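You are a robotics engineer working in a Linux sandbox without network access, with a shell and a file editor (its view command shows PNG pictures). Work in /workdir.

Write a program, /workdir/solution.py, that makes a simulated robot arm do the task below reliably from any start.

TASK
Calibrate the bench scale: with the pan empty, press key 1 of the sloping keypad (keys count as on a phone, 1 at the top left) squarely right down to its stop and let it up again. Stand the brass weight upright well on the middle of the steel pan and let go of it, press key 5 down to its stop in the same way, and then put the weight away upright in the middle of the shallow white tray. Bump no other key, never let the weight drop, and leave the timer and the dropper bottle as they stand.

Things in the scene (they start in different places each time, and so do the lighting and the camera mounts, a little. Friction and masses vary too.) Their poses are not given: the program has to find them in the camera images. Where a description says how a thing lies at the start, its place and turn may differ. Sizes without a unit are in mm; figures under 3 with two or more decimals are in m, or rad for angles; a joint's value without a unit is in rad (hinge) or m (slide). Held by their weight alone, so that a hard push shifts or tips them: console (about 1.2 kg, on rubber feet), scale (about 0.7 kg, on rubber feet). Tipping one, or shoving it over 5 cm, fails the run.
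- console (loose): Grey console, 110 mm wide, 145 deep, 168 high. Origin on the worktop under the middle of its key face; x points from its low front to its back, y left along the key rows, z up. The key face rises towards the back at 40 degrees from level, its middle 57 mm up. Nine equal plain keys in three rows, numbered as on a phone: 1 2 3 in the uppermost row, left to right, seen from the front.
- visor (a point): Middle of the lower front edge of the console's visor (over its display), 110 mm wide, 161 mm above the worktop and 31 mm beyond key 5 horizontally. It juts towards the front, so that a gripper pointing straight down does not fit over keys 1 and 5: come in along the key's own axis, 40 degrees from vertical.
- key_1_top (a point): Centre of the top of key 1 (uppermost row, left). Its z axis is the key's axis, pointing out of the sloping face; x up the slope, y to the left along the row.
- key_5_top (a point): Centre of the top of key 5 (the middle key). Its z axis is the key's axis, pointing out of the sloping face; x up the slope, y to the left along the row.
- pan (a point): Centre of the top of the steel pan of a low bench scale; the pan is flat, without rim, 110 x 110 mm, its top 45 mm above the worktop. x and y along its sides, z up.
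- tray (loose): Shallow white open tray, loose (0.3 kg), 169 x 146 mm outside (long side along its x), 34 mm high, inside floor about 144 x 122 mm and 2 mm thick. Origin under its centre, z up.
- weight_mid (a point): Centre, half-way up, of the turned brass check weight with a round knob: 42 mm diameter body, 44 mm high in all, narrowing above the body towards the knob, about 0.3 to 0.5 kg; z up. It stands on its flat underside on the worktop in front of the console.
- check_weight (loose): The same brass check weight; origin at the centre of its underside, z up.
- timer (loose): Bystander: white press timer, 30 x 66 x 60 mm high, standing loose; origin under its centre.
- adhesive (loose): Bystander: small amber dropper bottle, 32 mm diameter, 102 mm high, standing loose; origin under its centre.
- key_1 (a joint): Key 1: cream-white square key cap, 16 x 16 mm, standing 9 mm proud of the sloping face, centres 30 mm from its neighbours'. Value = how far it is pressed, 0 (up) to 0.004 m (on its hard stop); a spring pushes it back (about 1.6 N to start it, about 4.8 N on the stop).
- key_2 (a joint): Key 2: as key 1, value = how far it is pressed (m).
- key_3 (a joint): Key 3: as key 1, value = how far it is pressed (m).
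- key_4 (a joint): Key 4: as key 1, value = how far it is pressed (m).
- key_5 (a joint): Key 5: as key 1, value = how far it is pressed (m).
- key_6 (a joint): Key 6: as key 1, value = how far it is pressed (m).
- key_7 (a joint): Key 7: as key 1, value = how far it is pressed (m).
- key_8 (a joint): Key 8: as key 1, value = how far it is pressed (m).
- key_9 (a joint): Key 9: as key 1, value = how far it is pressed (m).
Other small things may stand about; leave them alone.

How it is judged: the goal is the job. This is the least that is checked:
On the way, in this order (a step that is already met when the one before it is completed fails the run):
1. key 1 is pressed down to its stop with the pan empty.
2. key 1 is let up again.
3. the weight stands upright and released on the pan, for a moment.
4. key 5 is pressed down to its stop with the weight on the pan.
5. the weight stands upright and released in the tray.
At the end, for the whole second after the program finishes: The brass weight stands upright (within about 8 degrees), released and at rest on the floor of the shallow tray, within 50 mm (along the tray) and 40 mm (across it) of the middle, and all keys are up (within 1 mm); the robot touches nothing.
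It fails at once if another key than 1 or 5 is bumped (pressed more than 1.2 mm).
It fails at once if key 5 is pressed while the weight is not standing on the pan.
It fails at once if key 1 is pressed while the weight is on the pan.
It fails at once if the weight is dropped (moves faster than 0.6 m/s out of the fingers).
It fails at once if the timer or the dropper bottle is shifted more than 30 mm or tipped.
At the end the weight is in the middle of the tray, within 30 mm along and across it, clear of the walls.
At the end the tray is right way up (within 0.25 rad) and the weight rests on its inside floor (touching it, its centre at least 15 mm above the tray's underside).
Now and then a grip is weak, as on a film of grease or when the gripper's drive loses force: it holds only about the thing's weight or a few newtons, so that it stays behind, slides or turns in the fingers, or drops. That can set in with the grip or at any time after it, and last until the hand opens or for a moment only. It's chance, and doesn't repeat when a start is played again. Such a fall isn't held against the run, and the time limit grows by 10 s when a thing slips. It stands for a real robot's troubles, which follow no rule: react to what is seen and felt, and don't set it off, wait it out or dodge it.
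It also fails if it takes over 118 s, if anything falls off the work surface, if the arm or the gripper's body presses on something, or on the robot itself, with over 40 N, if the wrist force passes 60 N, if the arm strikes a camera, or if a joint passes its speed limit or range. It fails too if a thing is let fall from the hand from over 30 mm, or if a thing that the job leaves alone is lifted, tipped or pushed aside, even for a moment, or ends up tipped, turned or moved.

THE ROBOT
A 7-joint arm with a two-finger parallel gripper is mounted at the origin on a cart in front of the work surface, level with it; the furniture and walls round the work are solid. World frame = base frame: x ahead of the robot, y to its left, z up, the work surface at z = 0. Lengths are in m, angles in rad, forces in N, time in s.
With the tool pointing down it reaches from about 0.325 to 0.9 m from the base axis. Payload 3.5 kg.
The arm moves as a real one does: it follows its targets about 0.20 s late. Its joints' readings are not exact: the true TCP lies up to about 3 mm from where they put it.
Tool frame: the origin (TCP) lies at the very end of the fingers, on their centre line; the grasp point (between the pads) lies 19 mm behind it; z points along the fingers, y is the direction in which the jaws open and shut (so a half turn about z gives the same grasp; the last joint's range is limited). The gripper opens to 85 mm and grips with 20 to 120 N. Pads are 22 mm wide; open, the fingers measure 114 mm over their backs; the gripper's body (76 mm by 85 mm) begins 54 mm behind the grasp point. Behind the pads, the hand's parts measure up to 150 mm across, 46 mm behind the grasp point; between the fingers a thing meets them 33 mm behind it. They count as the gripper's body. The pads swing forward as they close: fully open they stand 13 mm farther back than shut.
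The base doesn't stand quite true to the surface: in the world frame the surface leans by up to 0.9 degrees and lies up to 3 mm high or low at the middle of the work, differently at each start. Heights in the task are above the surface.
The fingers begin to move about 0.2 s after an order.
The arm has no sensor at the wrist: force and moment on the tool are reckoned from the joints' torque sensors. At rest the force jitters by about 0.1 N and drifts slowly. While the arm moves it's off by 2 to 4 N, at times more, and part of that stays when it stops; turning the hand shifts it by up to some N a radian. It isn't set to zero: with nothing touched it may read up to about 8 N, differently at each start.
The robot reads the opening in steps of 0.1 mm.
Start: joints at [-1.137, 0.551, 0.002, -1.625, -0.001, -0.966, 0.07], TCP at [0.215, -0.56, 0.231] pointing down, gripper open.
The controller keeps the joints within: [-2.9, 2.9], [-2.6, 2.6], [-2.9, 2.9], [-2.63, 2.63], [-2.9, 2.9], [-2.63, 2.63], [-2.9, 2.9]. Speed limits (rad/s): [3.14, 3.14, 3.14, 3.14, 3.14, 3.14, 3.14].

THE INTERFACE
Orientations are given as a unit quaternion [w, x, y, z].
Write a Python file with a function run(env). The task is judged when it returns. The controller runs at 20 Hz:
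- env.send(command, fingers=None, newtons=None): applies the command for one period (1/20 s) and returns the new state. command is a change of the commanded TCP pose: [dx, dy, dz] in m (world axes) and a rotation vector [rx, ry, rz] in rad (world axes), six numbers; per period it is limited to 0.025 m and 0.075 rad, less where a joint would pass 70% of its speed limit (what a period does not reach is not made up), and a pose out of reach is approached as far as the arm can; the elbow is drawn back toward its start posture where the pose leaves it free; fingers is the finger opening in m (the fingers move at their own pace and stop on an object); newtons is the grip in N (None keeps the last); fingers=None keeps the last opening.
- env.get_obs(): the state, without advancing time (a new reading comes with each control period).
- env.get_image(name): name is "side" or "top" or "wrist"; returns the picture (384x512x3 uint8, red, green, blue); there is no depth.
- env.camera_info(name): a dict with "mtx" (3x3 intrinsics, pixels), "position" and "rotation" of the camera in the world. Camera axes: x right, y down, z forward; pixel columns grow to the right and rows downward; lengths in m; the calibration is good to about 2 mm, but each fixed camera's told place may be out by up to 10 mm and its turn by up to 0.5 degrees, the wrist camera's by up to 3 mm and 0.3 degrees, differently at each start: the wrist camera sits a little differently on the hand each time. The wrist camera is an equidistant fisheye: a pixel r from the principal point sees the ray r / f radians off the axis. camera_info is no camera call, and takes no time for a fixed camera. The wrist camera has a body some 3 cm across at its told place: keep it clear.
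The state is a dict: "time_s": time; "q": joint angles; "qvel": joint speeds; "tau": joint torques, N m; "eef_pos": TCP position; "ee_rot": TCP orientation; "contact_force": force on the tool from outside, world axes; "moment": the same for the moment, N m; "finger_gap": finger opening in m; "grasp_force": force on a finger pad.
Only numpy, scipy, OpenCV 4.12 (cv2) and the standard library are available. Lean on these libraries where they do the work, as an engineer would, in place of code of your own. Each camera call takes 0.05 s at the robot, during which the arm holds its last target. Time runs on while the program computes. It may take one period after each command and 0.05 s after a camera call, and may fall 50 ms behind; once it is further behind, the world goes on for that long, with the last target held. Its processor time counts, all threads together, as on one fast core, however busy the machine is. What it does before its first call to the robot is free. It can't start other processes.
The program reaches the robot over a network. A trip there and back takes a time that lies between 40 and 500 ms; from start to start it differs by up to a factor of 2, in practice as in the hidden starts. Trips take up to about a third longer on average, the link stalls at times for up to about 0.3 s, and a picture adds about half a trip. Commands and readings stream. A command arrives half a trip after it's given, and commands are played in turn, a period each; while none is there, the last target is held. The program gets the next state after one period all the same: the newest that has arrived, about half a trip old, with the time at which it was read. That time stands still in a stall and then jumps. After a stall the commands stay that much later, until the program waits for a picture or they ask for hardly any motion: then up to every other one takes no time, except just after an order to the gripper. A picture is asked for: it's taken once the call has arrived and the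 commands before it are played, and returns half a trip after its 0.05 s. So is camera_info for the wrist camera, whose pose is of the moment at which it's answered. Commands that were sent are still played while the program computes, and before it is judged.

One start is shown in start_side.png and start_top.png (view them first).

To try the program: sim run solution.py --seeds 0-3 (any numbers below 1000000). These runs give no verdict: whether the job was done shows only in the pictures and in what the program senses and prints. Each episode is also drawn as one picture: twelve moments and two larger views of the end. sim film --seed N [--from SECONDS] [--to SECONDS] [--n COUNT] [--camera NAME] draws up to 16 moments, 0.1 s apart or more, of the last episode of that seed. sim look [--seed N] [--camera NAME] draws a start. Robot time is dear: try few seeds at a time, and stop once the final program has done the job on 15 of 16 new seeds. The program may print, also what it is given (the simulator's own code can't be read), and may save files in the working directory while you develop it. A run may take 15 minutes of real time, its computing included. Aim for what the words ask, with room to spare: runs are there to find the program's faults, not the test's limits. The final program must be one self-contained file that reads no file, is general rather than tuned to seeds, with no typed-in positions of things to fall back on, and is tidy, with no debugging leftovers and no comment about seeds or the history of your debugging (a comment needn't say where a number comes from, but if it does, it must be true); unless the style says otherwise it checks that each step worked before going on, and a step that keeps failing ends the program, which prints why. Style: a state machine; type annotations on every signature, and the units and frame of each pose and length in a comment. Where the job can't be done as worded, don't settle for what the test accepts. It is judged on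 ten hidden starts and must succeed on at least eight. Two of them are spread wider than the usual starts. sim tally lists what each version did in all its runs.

View /workdir/start_side.png

View /workdir/start_top.png

```bash
cd /workdir; ls -la; sim --help; which python python3; python3 -c "import cv2,scipy,numpy;print(cv2.__version__,scipy.__version__,numpy.__version__)"; nproc
```

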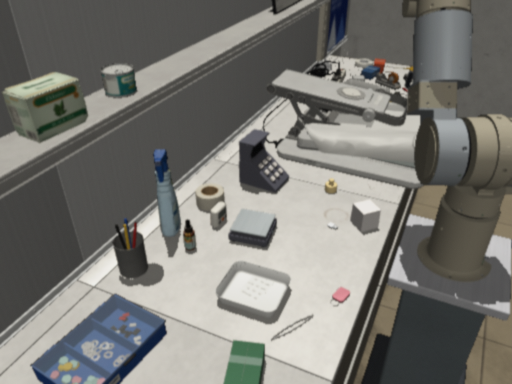

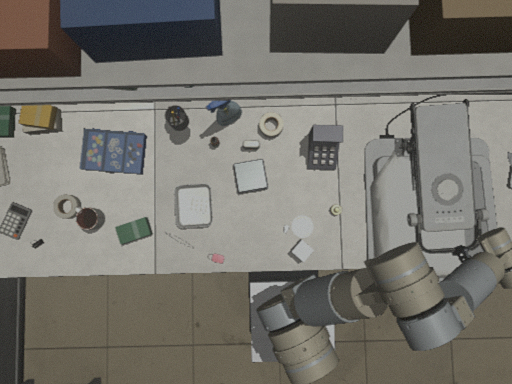

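```text
total 580
drwxr-xr-x  3 agent agent   4096 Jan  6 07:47 .
drwxr-xr-x 23 root  root    4096 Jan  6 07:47 ..
drwxr-xr-x  2 agent agent   4096 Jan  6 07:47 pics
-rw-r--r--  1 agent agent 249527 Jan  1  1970 start_side.png
-rw-r--r--  1 agent agent 328459 Jan  1  1970 start_top.png
usage: sim [-h] {run,look,film,tally} ...

positional arguments:
  {run,look,film,tally}

options:
  -h, --help            show this help message and exit
/bin/python
/bin/python3
4.12.0 1.16.1 2.3.5
4
```

```bash
cd /workdir; for c in run look film tally; do sim $c --help; done; ls pics; for s in 0 1 2 3 4 5; do sim look --seed $s --camera top; sim look --seed $s --camera side; done; ls pics
```

```text
usage: sim run [-h] [--seeds SEEDS] [--film] program

positional arguments:
  program

options:
  -h, --help     show this help message and exit
  --seeds SEEDS
  --film
usage: sim look [-h] [--seed SEED] [--camera CAMERA]

options:
  -h, --help       show this help message and exit
  --seed SEED
  --camera CAMERA
usage: sim film [-h] [--seed SEED] [--from START] [--to STOP] [--n N]
                [--camera CAMERA]

options:
  -h, --help       show this help message and exit
  --seed SEED
  --from START
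  --to STOP
  --n N
  --camera CAMERA
usage: sim tally [-h] [program]

positional arguments:
  program

options:
  -h, --help  show this help message and exit
picture: /workdir/pics/look_1.png
picture: /workdir/pics/look_2.png
picture: /workdir/pics/look_3.png
picture: /workdir/pics/look_4.png
picture: /workdir/pics/look_5.png
picture: /workdir/pics/look_6.png
picture: /workdir/pics/look_7.png
picture: /workdir/pics/look_8.png
picture: /workdir/pics/look_9.png
picture: /workdir/pics/look_10.png
picture: /workdir/pics/look_11.png
picture: /workdir/pics/look_12.png
look_1.png
look_10.png
look_11.png
look_12.png
look_2.png
look_3.png
look_4.png
look_5.png
look_6.png
look_7.png
look_8.png
look_9.png
```

```bash
cd /workdir; python3 -c "
import cv2,numpy as np
ims=[cv2.imread(f'pics/look_{i}.png') for i in range(1,13)]
print(ims[0].shape)
t=ims[0::2];s=ims[1::2]
cv2.imwrite('t.png',np.vstack([np.hstack(t[:3]),np.hstack(t[3:])]))
cv2.imwrite('s.png',np.vstack([np.hstack(s[:3]),np.hstack(s[3:])]))
"; sim look --seed 0 --camera wrist
```

View /workdir/t.png

View /workdir/s.png

View /workdir/pics/look_13.png

```text
(384, 512, 3)
picture: /workdir/pics/look_13.png
```

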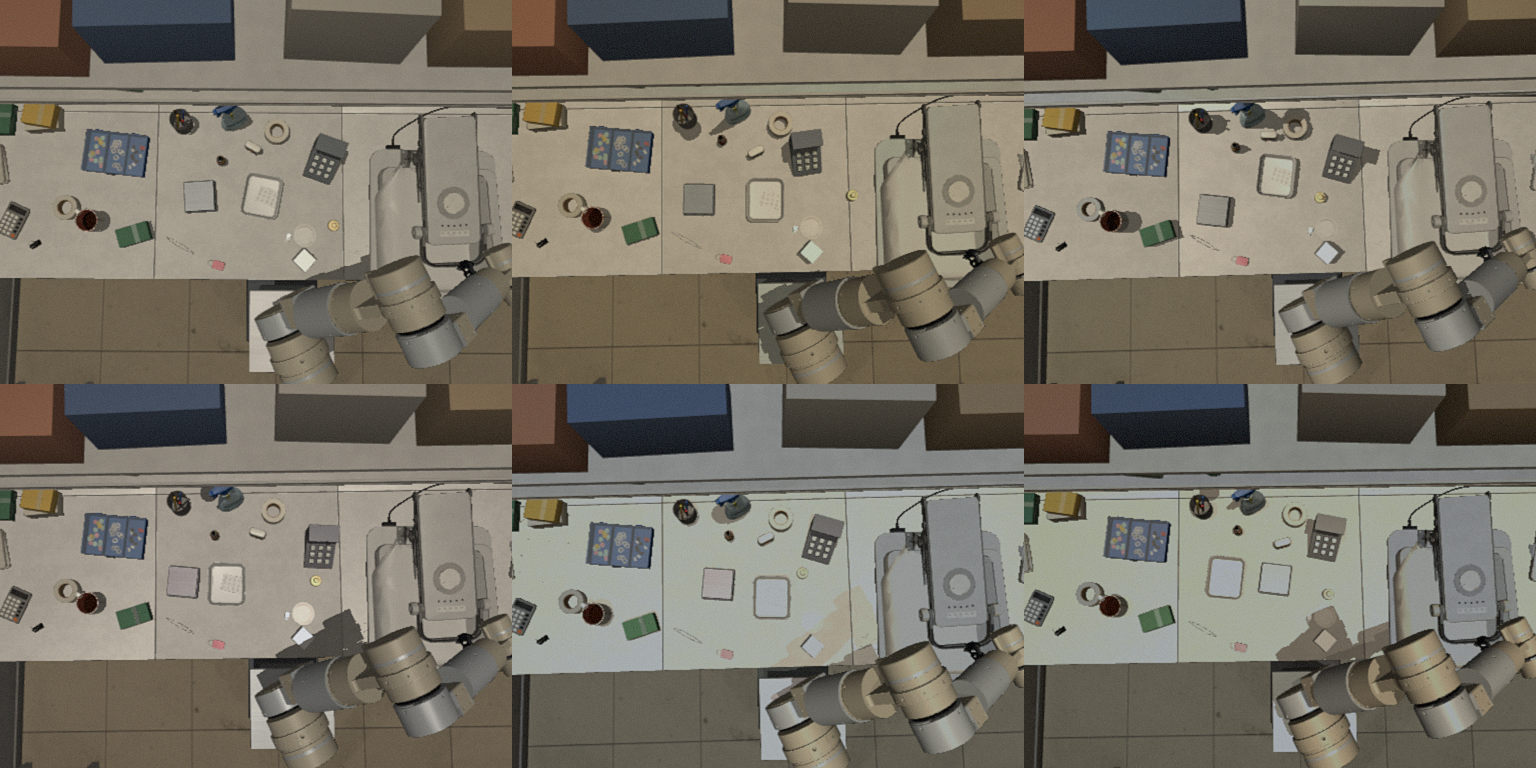

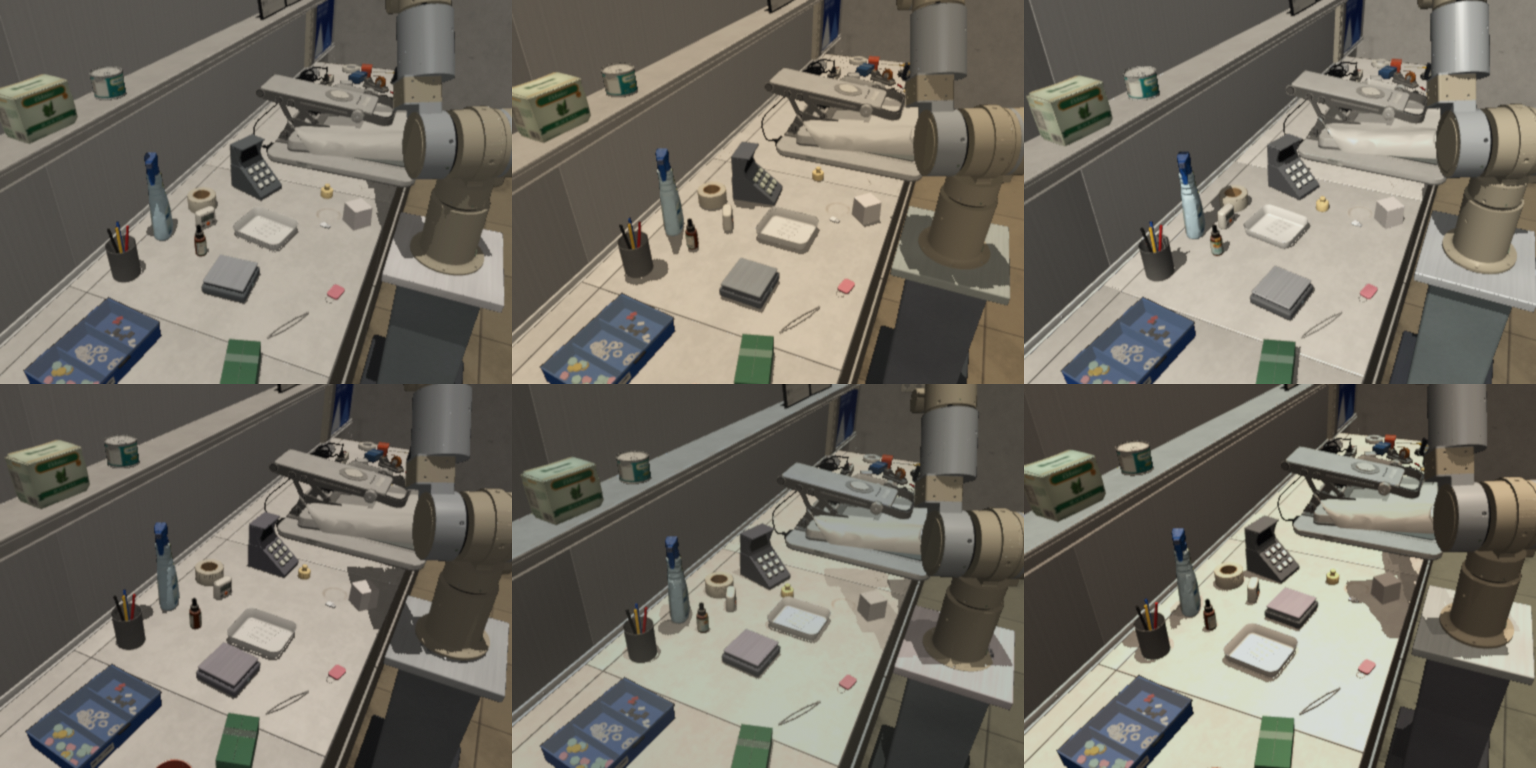

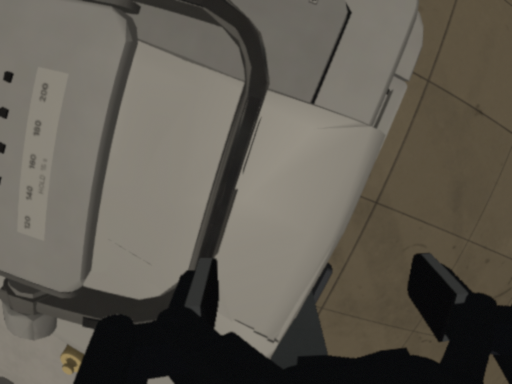

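```bash
cd /workdir; mkdir -p d; cat > p0.py <<'E'
import numpy as np, cv2, pickle, time
from scipy.spatial.transform import Rotation as R
def run(env):
    np.set_printoptions(precision=4,suppress=True,linewidth=150)
    o=env.get_obs(); print(o)
    for n in ['top','side','wrist']:
        print(n,env.camera_info(n))
    print(env.get_obs()['time_s'])
    for n in ['top','side','wrist']:
        env.get_image(n);print(env.get_obs()['time_s'])
    for i in range(30):
        o=env.send([0,0,0.01 if i<12 else 0,0,0,0],fingers=0.0)
        print(o['time_s'],o['eef_pos'],o['contact_force'],o['finger_gap'],o['grasp_force'])
    print(env.camera_info('wrist'),env.get_obs())
    cv2.imwrite('d/w0.png',env.get_image('wrist')[...,::-1])
    cv2.imwrite('d/s0.png',env.get_image('side')[...,::-1])
E
sim run p0.py --seeds 0; ls d pics
```

```text
seed 0: ran (5.79 s)
  peaks (forces smoothed over 0.04 s; joint_speed as a share of its limit): {'wrist_N': 1.3, 'joint_speed': 0.14}
  printed:
    {'time_s': 0.0, 'q': array([-1.1371,  0.5514,  0.0033, -1.63  ,  0.0001, -0.9656,  0.0703]), 'qvel': array([-0.0041, -0.0005, -0.0025,  0.0002,  0.0005,  0.0019,  0.0001]), 'tau': array([ -2.7018, -72.9827,  -8.0813,  20.2735,  -2.3508,   0.7217,   0.1672]), 'eef_pos': array([ 0.2145, -0.5571,  0.2294]), 'ee_rot': array([-0.0022,  0.8241, -0.5664, -0.0019]), 'contact_force': array([ 2.5394,  3.5391, -5.8424]), 'moment': array([ 0.5675, -0.1561,  0.1509]), 'grasp_force': 0.0, 'finger_gap': 0.085422}
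    top {'mtx': array([[479.262 ,   0.    , 254.9278],
           [  0.    , 479.262 , 183.2847],
           [  0.    ,   0.    ,   1.    ]]), 'position': array([0.3672, 0.1277, 1.8619]), 'rotation': array([ 0.0397, -0.7059,  0.7063, -0.0346])}
    side {'mtx': array([[455.646 ,   0.    , 258.5771],
           [  0.    , 455.646 , 195.9773],
           [  0.    ,   0.    ,   1.    ]]), 'position': array([0.076 , 1.1267, 0.8466]), 'rotation': array([ 0.1027, -0.177 ,  0.8626, -0.4626])}
    wrist {'mtx': array([[349.2894,   0.    , 258.523 ],
           [  0.    , 349.2894, 193.8643],
           [  0.    ,   0.    ,   1.    ]]), 'position': array([ 0.2635, -0.6185,  0.3722]), 'rotation': array([-0.0274, -0.1805,  0.9722,  0.1469])}
    0.15
    0.65
    1.1167
    1.55
    1.6 [ 0.2146 -0.5571  0.2294] [ 2.7201  3.1261 -5.7579] 0.085422 0.0
    1.6917 [ 0.2146 -0.5571  0.2294] [ 2.7682  3.0854 -5.7314] 0.085422 0.0
    1.7083 [ 0.2146 -0.5571  0.2294] [ 2.759   3.0854 -5.7052] 0.085422 0.0
    1.7583 [ 0.2146 -0.5571  0.2294] [ 2.7969  3.0466 -5.7428] 0.085422 0.0
    1.8 [ 0.2146 -0.5571  0.2293] [ 2.8071  3.0849 -5.737 ] 0.085422 0.0
    1.85 [ 0.2146 -0.5571  0.2294] [ 2.8395  3.1697 -5.7657] 0.085422 0.0
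    1.925 [ 0.2146 -0.5571  0.2294] [ 3.0312  2.8672 -6.0457] 0.085422 0.0
    1.9917 [ 0.2142 -0.5562  0.2309] [ 3.065   4.03   -7.9457] 0.085422 0.0
    2.0417 [ 0.2144 -0.5567  0.2354] [ 2.67    4.8228 -8.4666] 0.085422 0.0
    2.0917 [ 0.2147 -0.5583  0.2418] [ 1.9568  3.9336 -7.987 ] 0.08197199999999999 0.0
    2.1083 [ 0.2147 -0.5586  0.244 ] [ 2.1753  4.0474 -8.1896] 0.079902 0.0
    2.15 [ 0.2145 -0.5591  0.2496] [ 1.9039  4.6283 -8.7396] 0.07438199999999999 0.0
    2.225 [ 0.2144 -0.5594  0.2614] [ 0.9032  4.0006 -7.7785] 0.06389399999999999 0.0
    2.2917 [ 0.2146 -0.5596  0.2732] [ 1.223   4.781  -7.0834] 0.054096 0.0
    2.3417 [ 0.2147 -0.5597  0.2825] [ 2.4967  3.9772 -8.2877] 0.046506 0.0
    2.375 [ 0.2147 -0.5598  0.289 ] [ 1.3389  3.5253 -8.1652] 0.0414 0.0
    2.425 [ 0.2147 -0.5599  0.2987] [ 1.8248  3.7663 -7.3498] 0.033534 0.0
    2.4917 [ 0.2147 -0.5599  0.3119] [ 2.2196  3.2212 -8.4671] 0.022907999999999998 0.0
    2.5167 [ 0.2147 -0.5599  0.3168] [ 2.4948  3.3046 -7.486 ] 0.018906 0.0
    2.55 [ 0.2147 -0.5599  0.3235] [ 2.5123  3.7834 -6.9634] 0.013524 0.0
    2.6333 [ 0.2149 -0.5607  0.3384] [ 3.0922  3.5406 -6.139 ] 0.001242 0.0
    2.6833 [ 0.2149 -0.5608  0.3441] [ 2.2955  3.7207 -6.3466] 0.0 0.0
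    2.7083 [ 0.2148 -0.5607  0.346 ] [ 2.2288  3.6177 -6.7988] 0.0 0.0
    2.7583 [ 0.2147 -0.5603  0.3479] [ 2.2624  3.6185 -7.191 ] 0.0 0.0
    2.825 [ 0.2146 -0.5598  0.3488] [ 2.0035  3.4565 -7.2336] 0.0 0.0
    2.875 [ 0.2145 -0.5597  0.3492] [ 2.0908  3.3742 -7.6488] 0.0 0.0
    2.925 [ 0.2145 -0.5597  0.3497] [ 2.4191  3.5142 -7.4142] 0.0 0.0
    2.975 [ 0.2145 -0.5599  0.3501] [ 2.5038  3.7474 -7.1095] 0.0 0.0
    3.0083 [ 0.2145 -0.56    0.3502] [ 2.4365  3.7463 -7.2597] 0.0 0.0
    3.0333 [ 0.2145 -0.56    0.3502] [ 2.6089  3.7458 -7.4576] 0.0 0.0
    {'mtx': array([[349.2894,   0.    , 258.523 ],
           [  0.    , 349.2894, 193.8643],
           [  0.    ,   0.    ,   1.    ]]), 'position': array([ 0.2634, -0.6209,  0.4943]), 'rotation': array([-0.0275, -0.1801,  0.9726,  0.1442])} {'time_s': 3.3833, 'q': array([-1.1514,  0.4428,  0.0236, -1.4651, -0.0107, -1.2341,  0.0788]), 'qvel': array([-0.0006, -0.0023,  0.0015,  0.0004, -0.0009,  0.0005,  0.001 ]), 'tau': array([ -5.9524, -67.3222,  -3.4935,  25.3357,  -3.4533,   0.3297,   0.291 ]), 'eef_pos': array([ 0.2146, -0.5602,  0.3511]), 'ee_rot': array([-0.0001,  0.8239, -0.5667, -0.0001]), 'contact_force': array([ 2.6508,  3.6496, -7.2746]), 'moment': array([ 0.5954, -0.1036,  0.1533]), 'grasp_force': 0.0, 'finger_gap': 0.0}
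seed 0 drawn, picture: /workdir/pics/film_1_0.png
1 run
d:
s0.png
w0.png

pics:
film_1_0.png
look_1.png
look_10.png
look_11.png
look_12.png
look_13.png
look_2.png
look_3.png
look_4.png
look_5.png
look_6.png
look_7.png
look_8.png
look_9.png
```

View /workdir/pics/film_1_0.png

View /workdir/d/w0.png

```bash
cd /workdir; cat > g.py <<'E'
import numpy as np
from scipy.spatial.transform import Rotation as R
np.set_printoptions(precision=4,suppress=True)
q=lambda a:R.from_quat(a,scalar_first=True)
T=q([-0.0001,  0.8239, -0.5667, -0.0001]);C=q([-0.0275, -0.1801,  0.9726,  0.1442])
print(T.as_matrix());print((T.inv()*C).as_matrix(), T.inv().apply(np.array([ 0.2634, -0.6209,  0.4943])-[ 0.2146, -0.5602,  0.3511]))
K=np.array([[479.262,0,254.93],[0,479.262,183.28],[0,0,1]]);P=np.array([0.3672, 0.1277, 1.8619]);Q=q([ 0.0397, -0.7059,  0.7063, -0.0346])
for n,u,v,z in [('cons',322,165,.057),('w',333,225,.03),('tray',262,197,.02),('pan',200,196,.045),('cube',304,259,.06),('spray',228,112,.25),('press',372,200,.05),('press2',415,200,.2),('wall',256,103,0),('shelf',256,88,.4),('front',256,277,0),('tape',277,130,.04),('pen',181,121,.1),('timer',254,148,.06)]:
    d=Q.apply(np.linalg.inv(K)@[u,v,1]);print(n,P+d*(z-P[2])/d[2])
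E
python3 g.py
```

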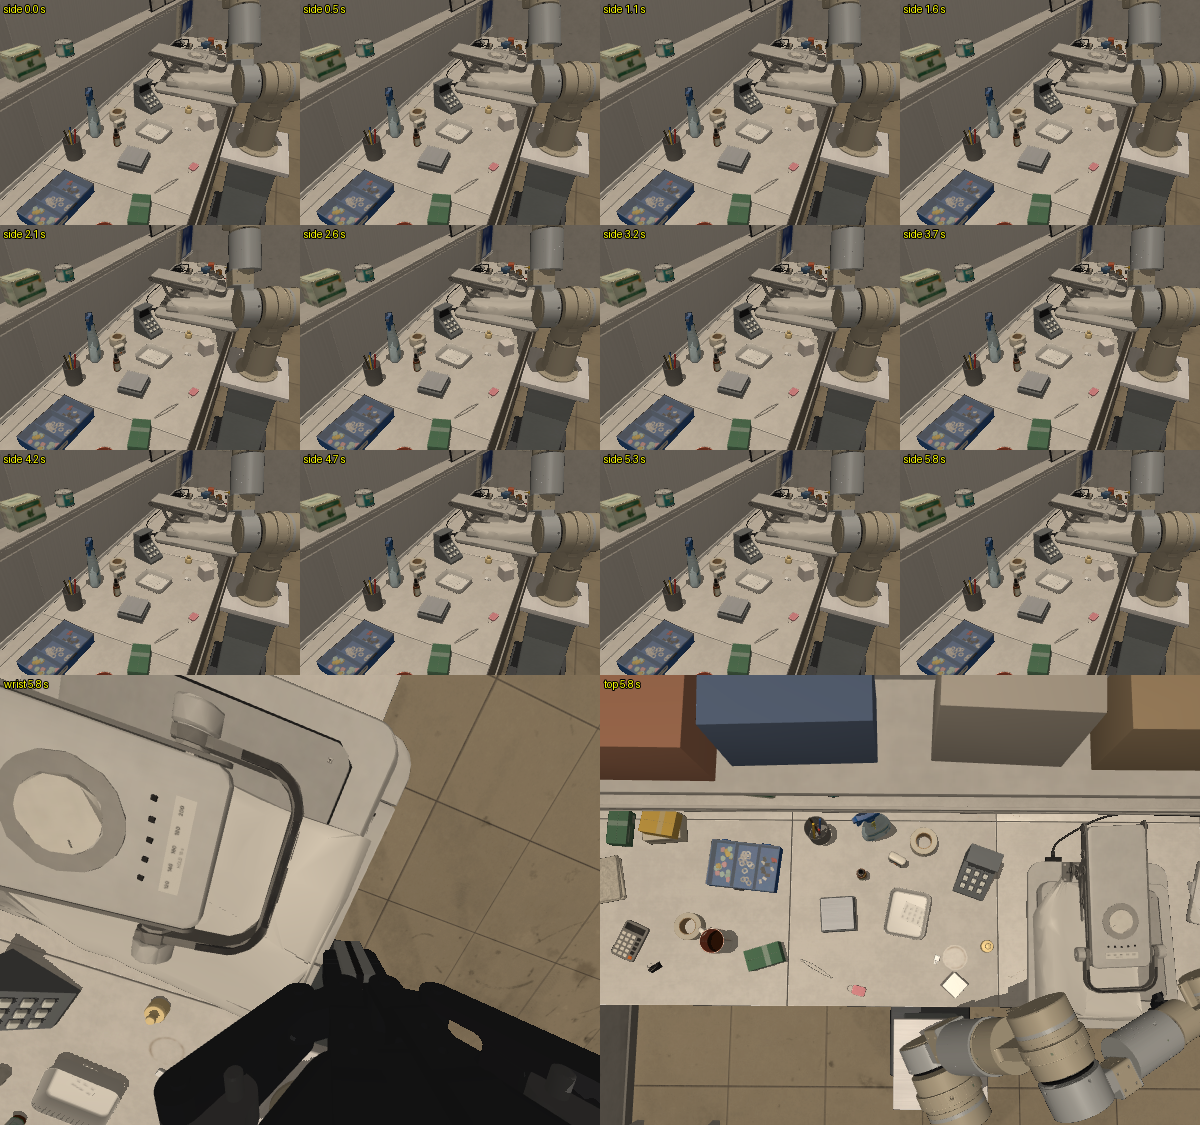

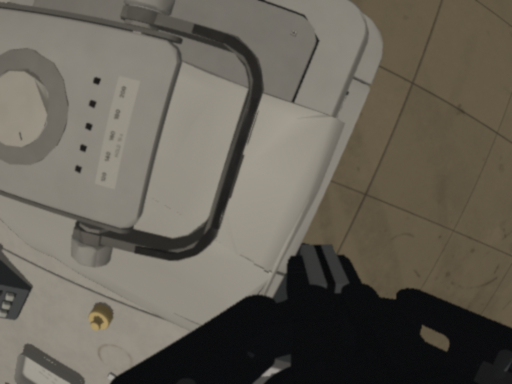

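```text
[[ 0.3577 -0.9338 -0.0001]
 [-0.9338 -0.3577  0.0003]
 [-0.0003 -0.0001 -1.    ]]
[[ 0.0007 -0.957  -0.2902]
 [ 1.      0.0002  0.0017]
 [-0.0016 -0.2902  0.957 ]] [ 0.0741 -0.0239 -0.1432]
cons [ 0.6272 -0.1141  0.057 ]
w [ 0.4006 -0.1561  0.03  ]
tray [0.5084 0.1138 0.02  ]
pan [0.5105 0.3498 0.045 ]
cube [ 0.2742 -0.0416  0.06  ]
spray [0.7838 0.2319 0.25  ]
press [ 0.4944 -0.3019  0.05  ]
press2 [ 0.4838 -0.4151  0.2   ]
wall [0.8847 0.1368 0.    ]
shelf [0.8216 0.1348 0.4   ]
front [0.203  0.1371 0.    ]
tape [0.7665 0.0555 0.04  ]
pen [0.7884 0.4178 0.1   ]
timer [0.6925 0.1442 0.06  ]
```

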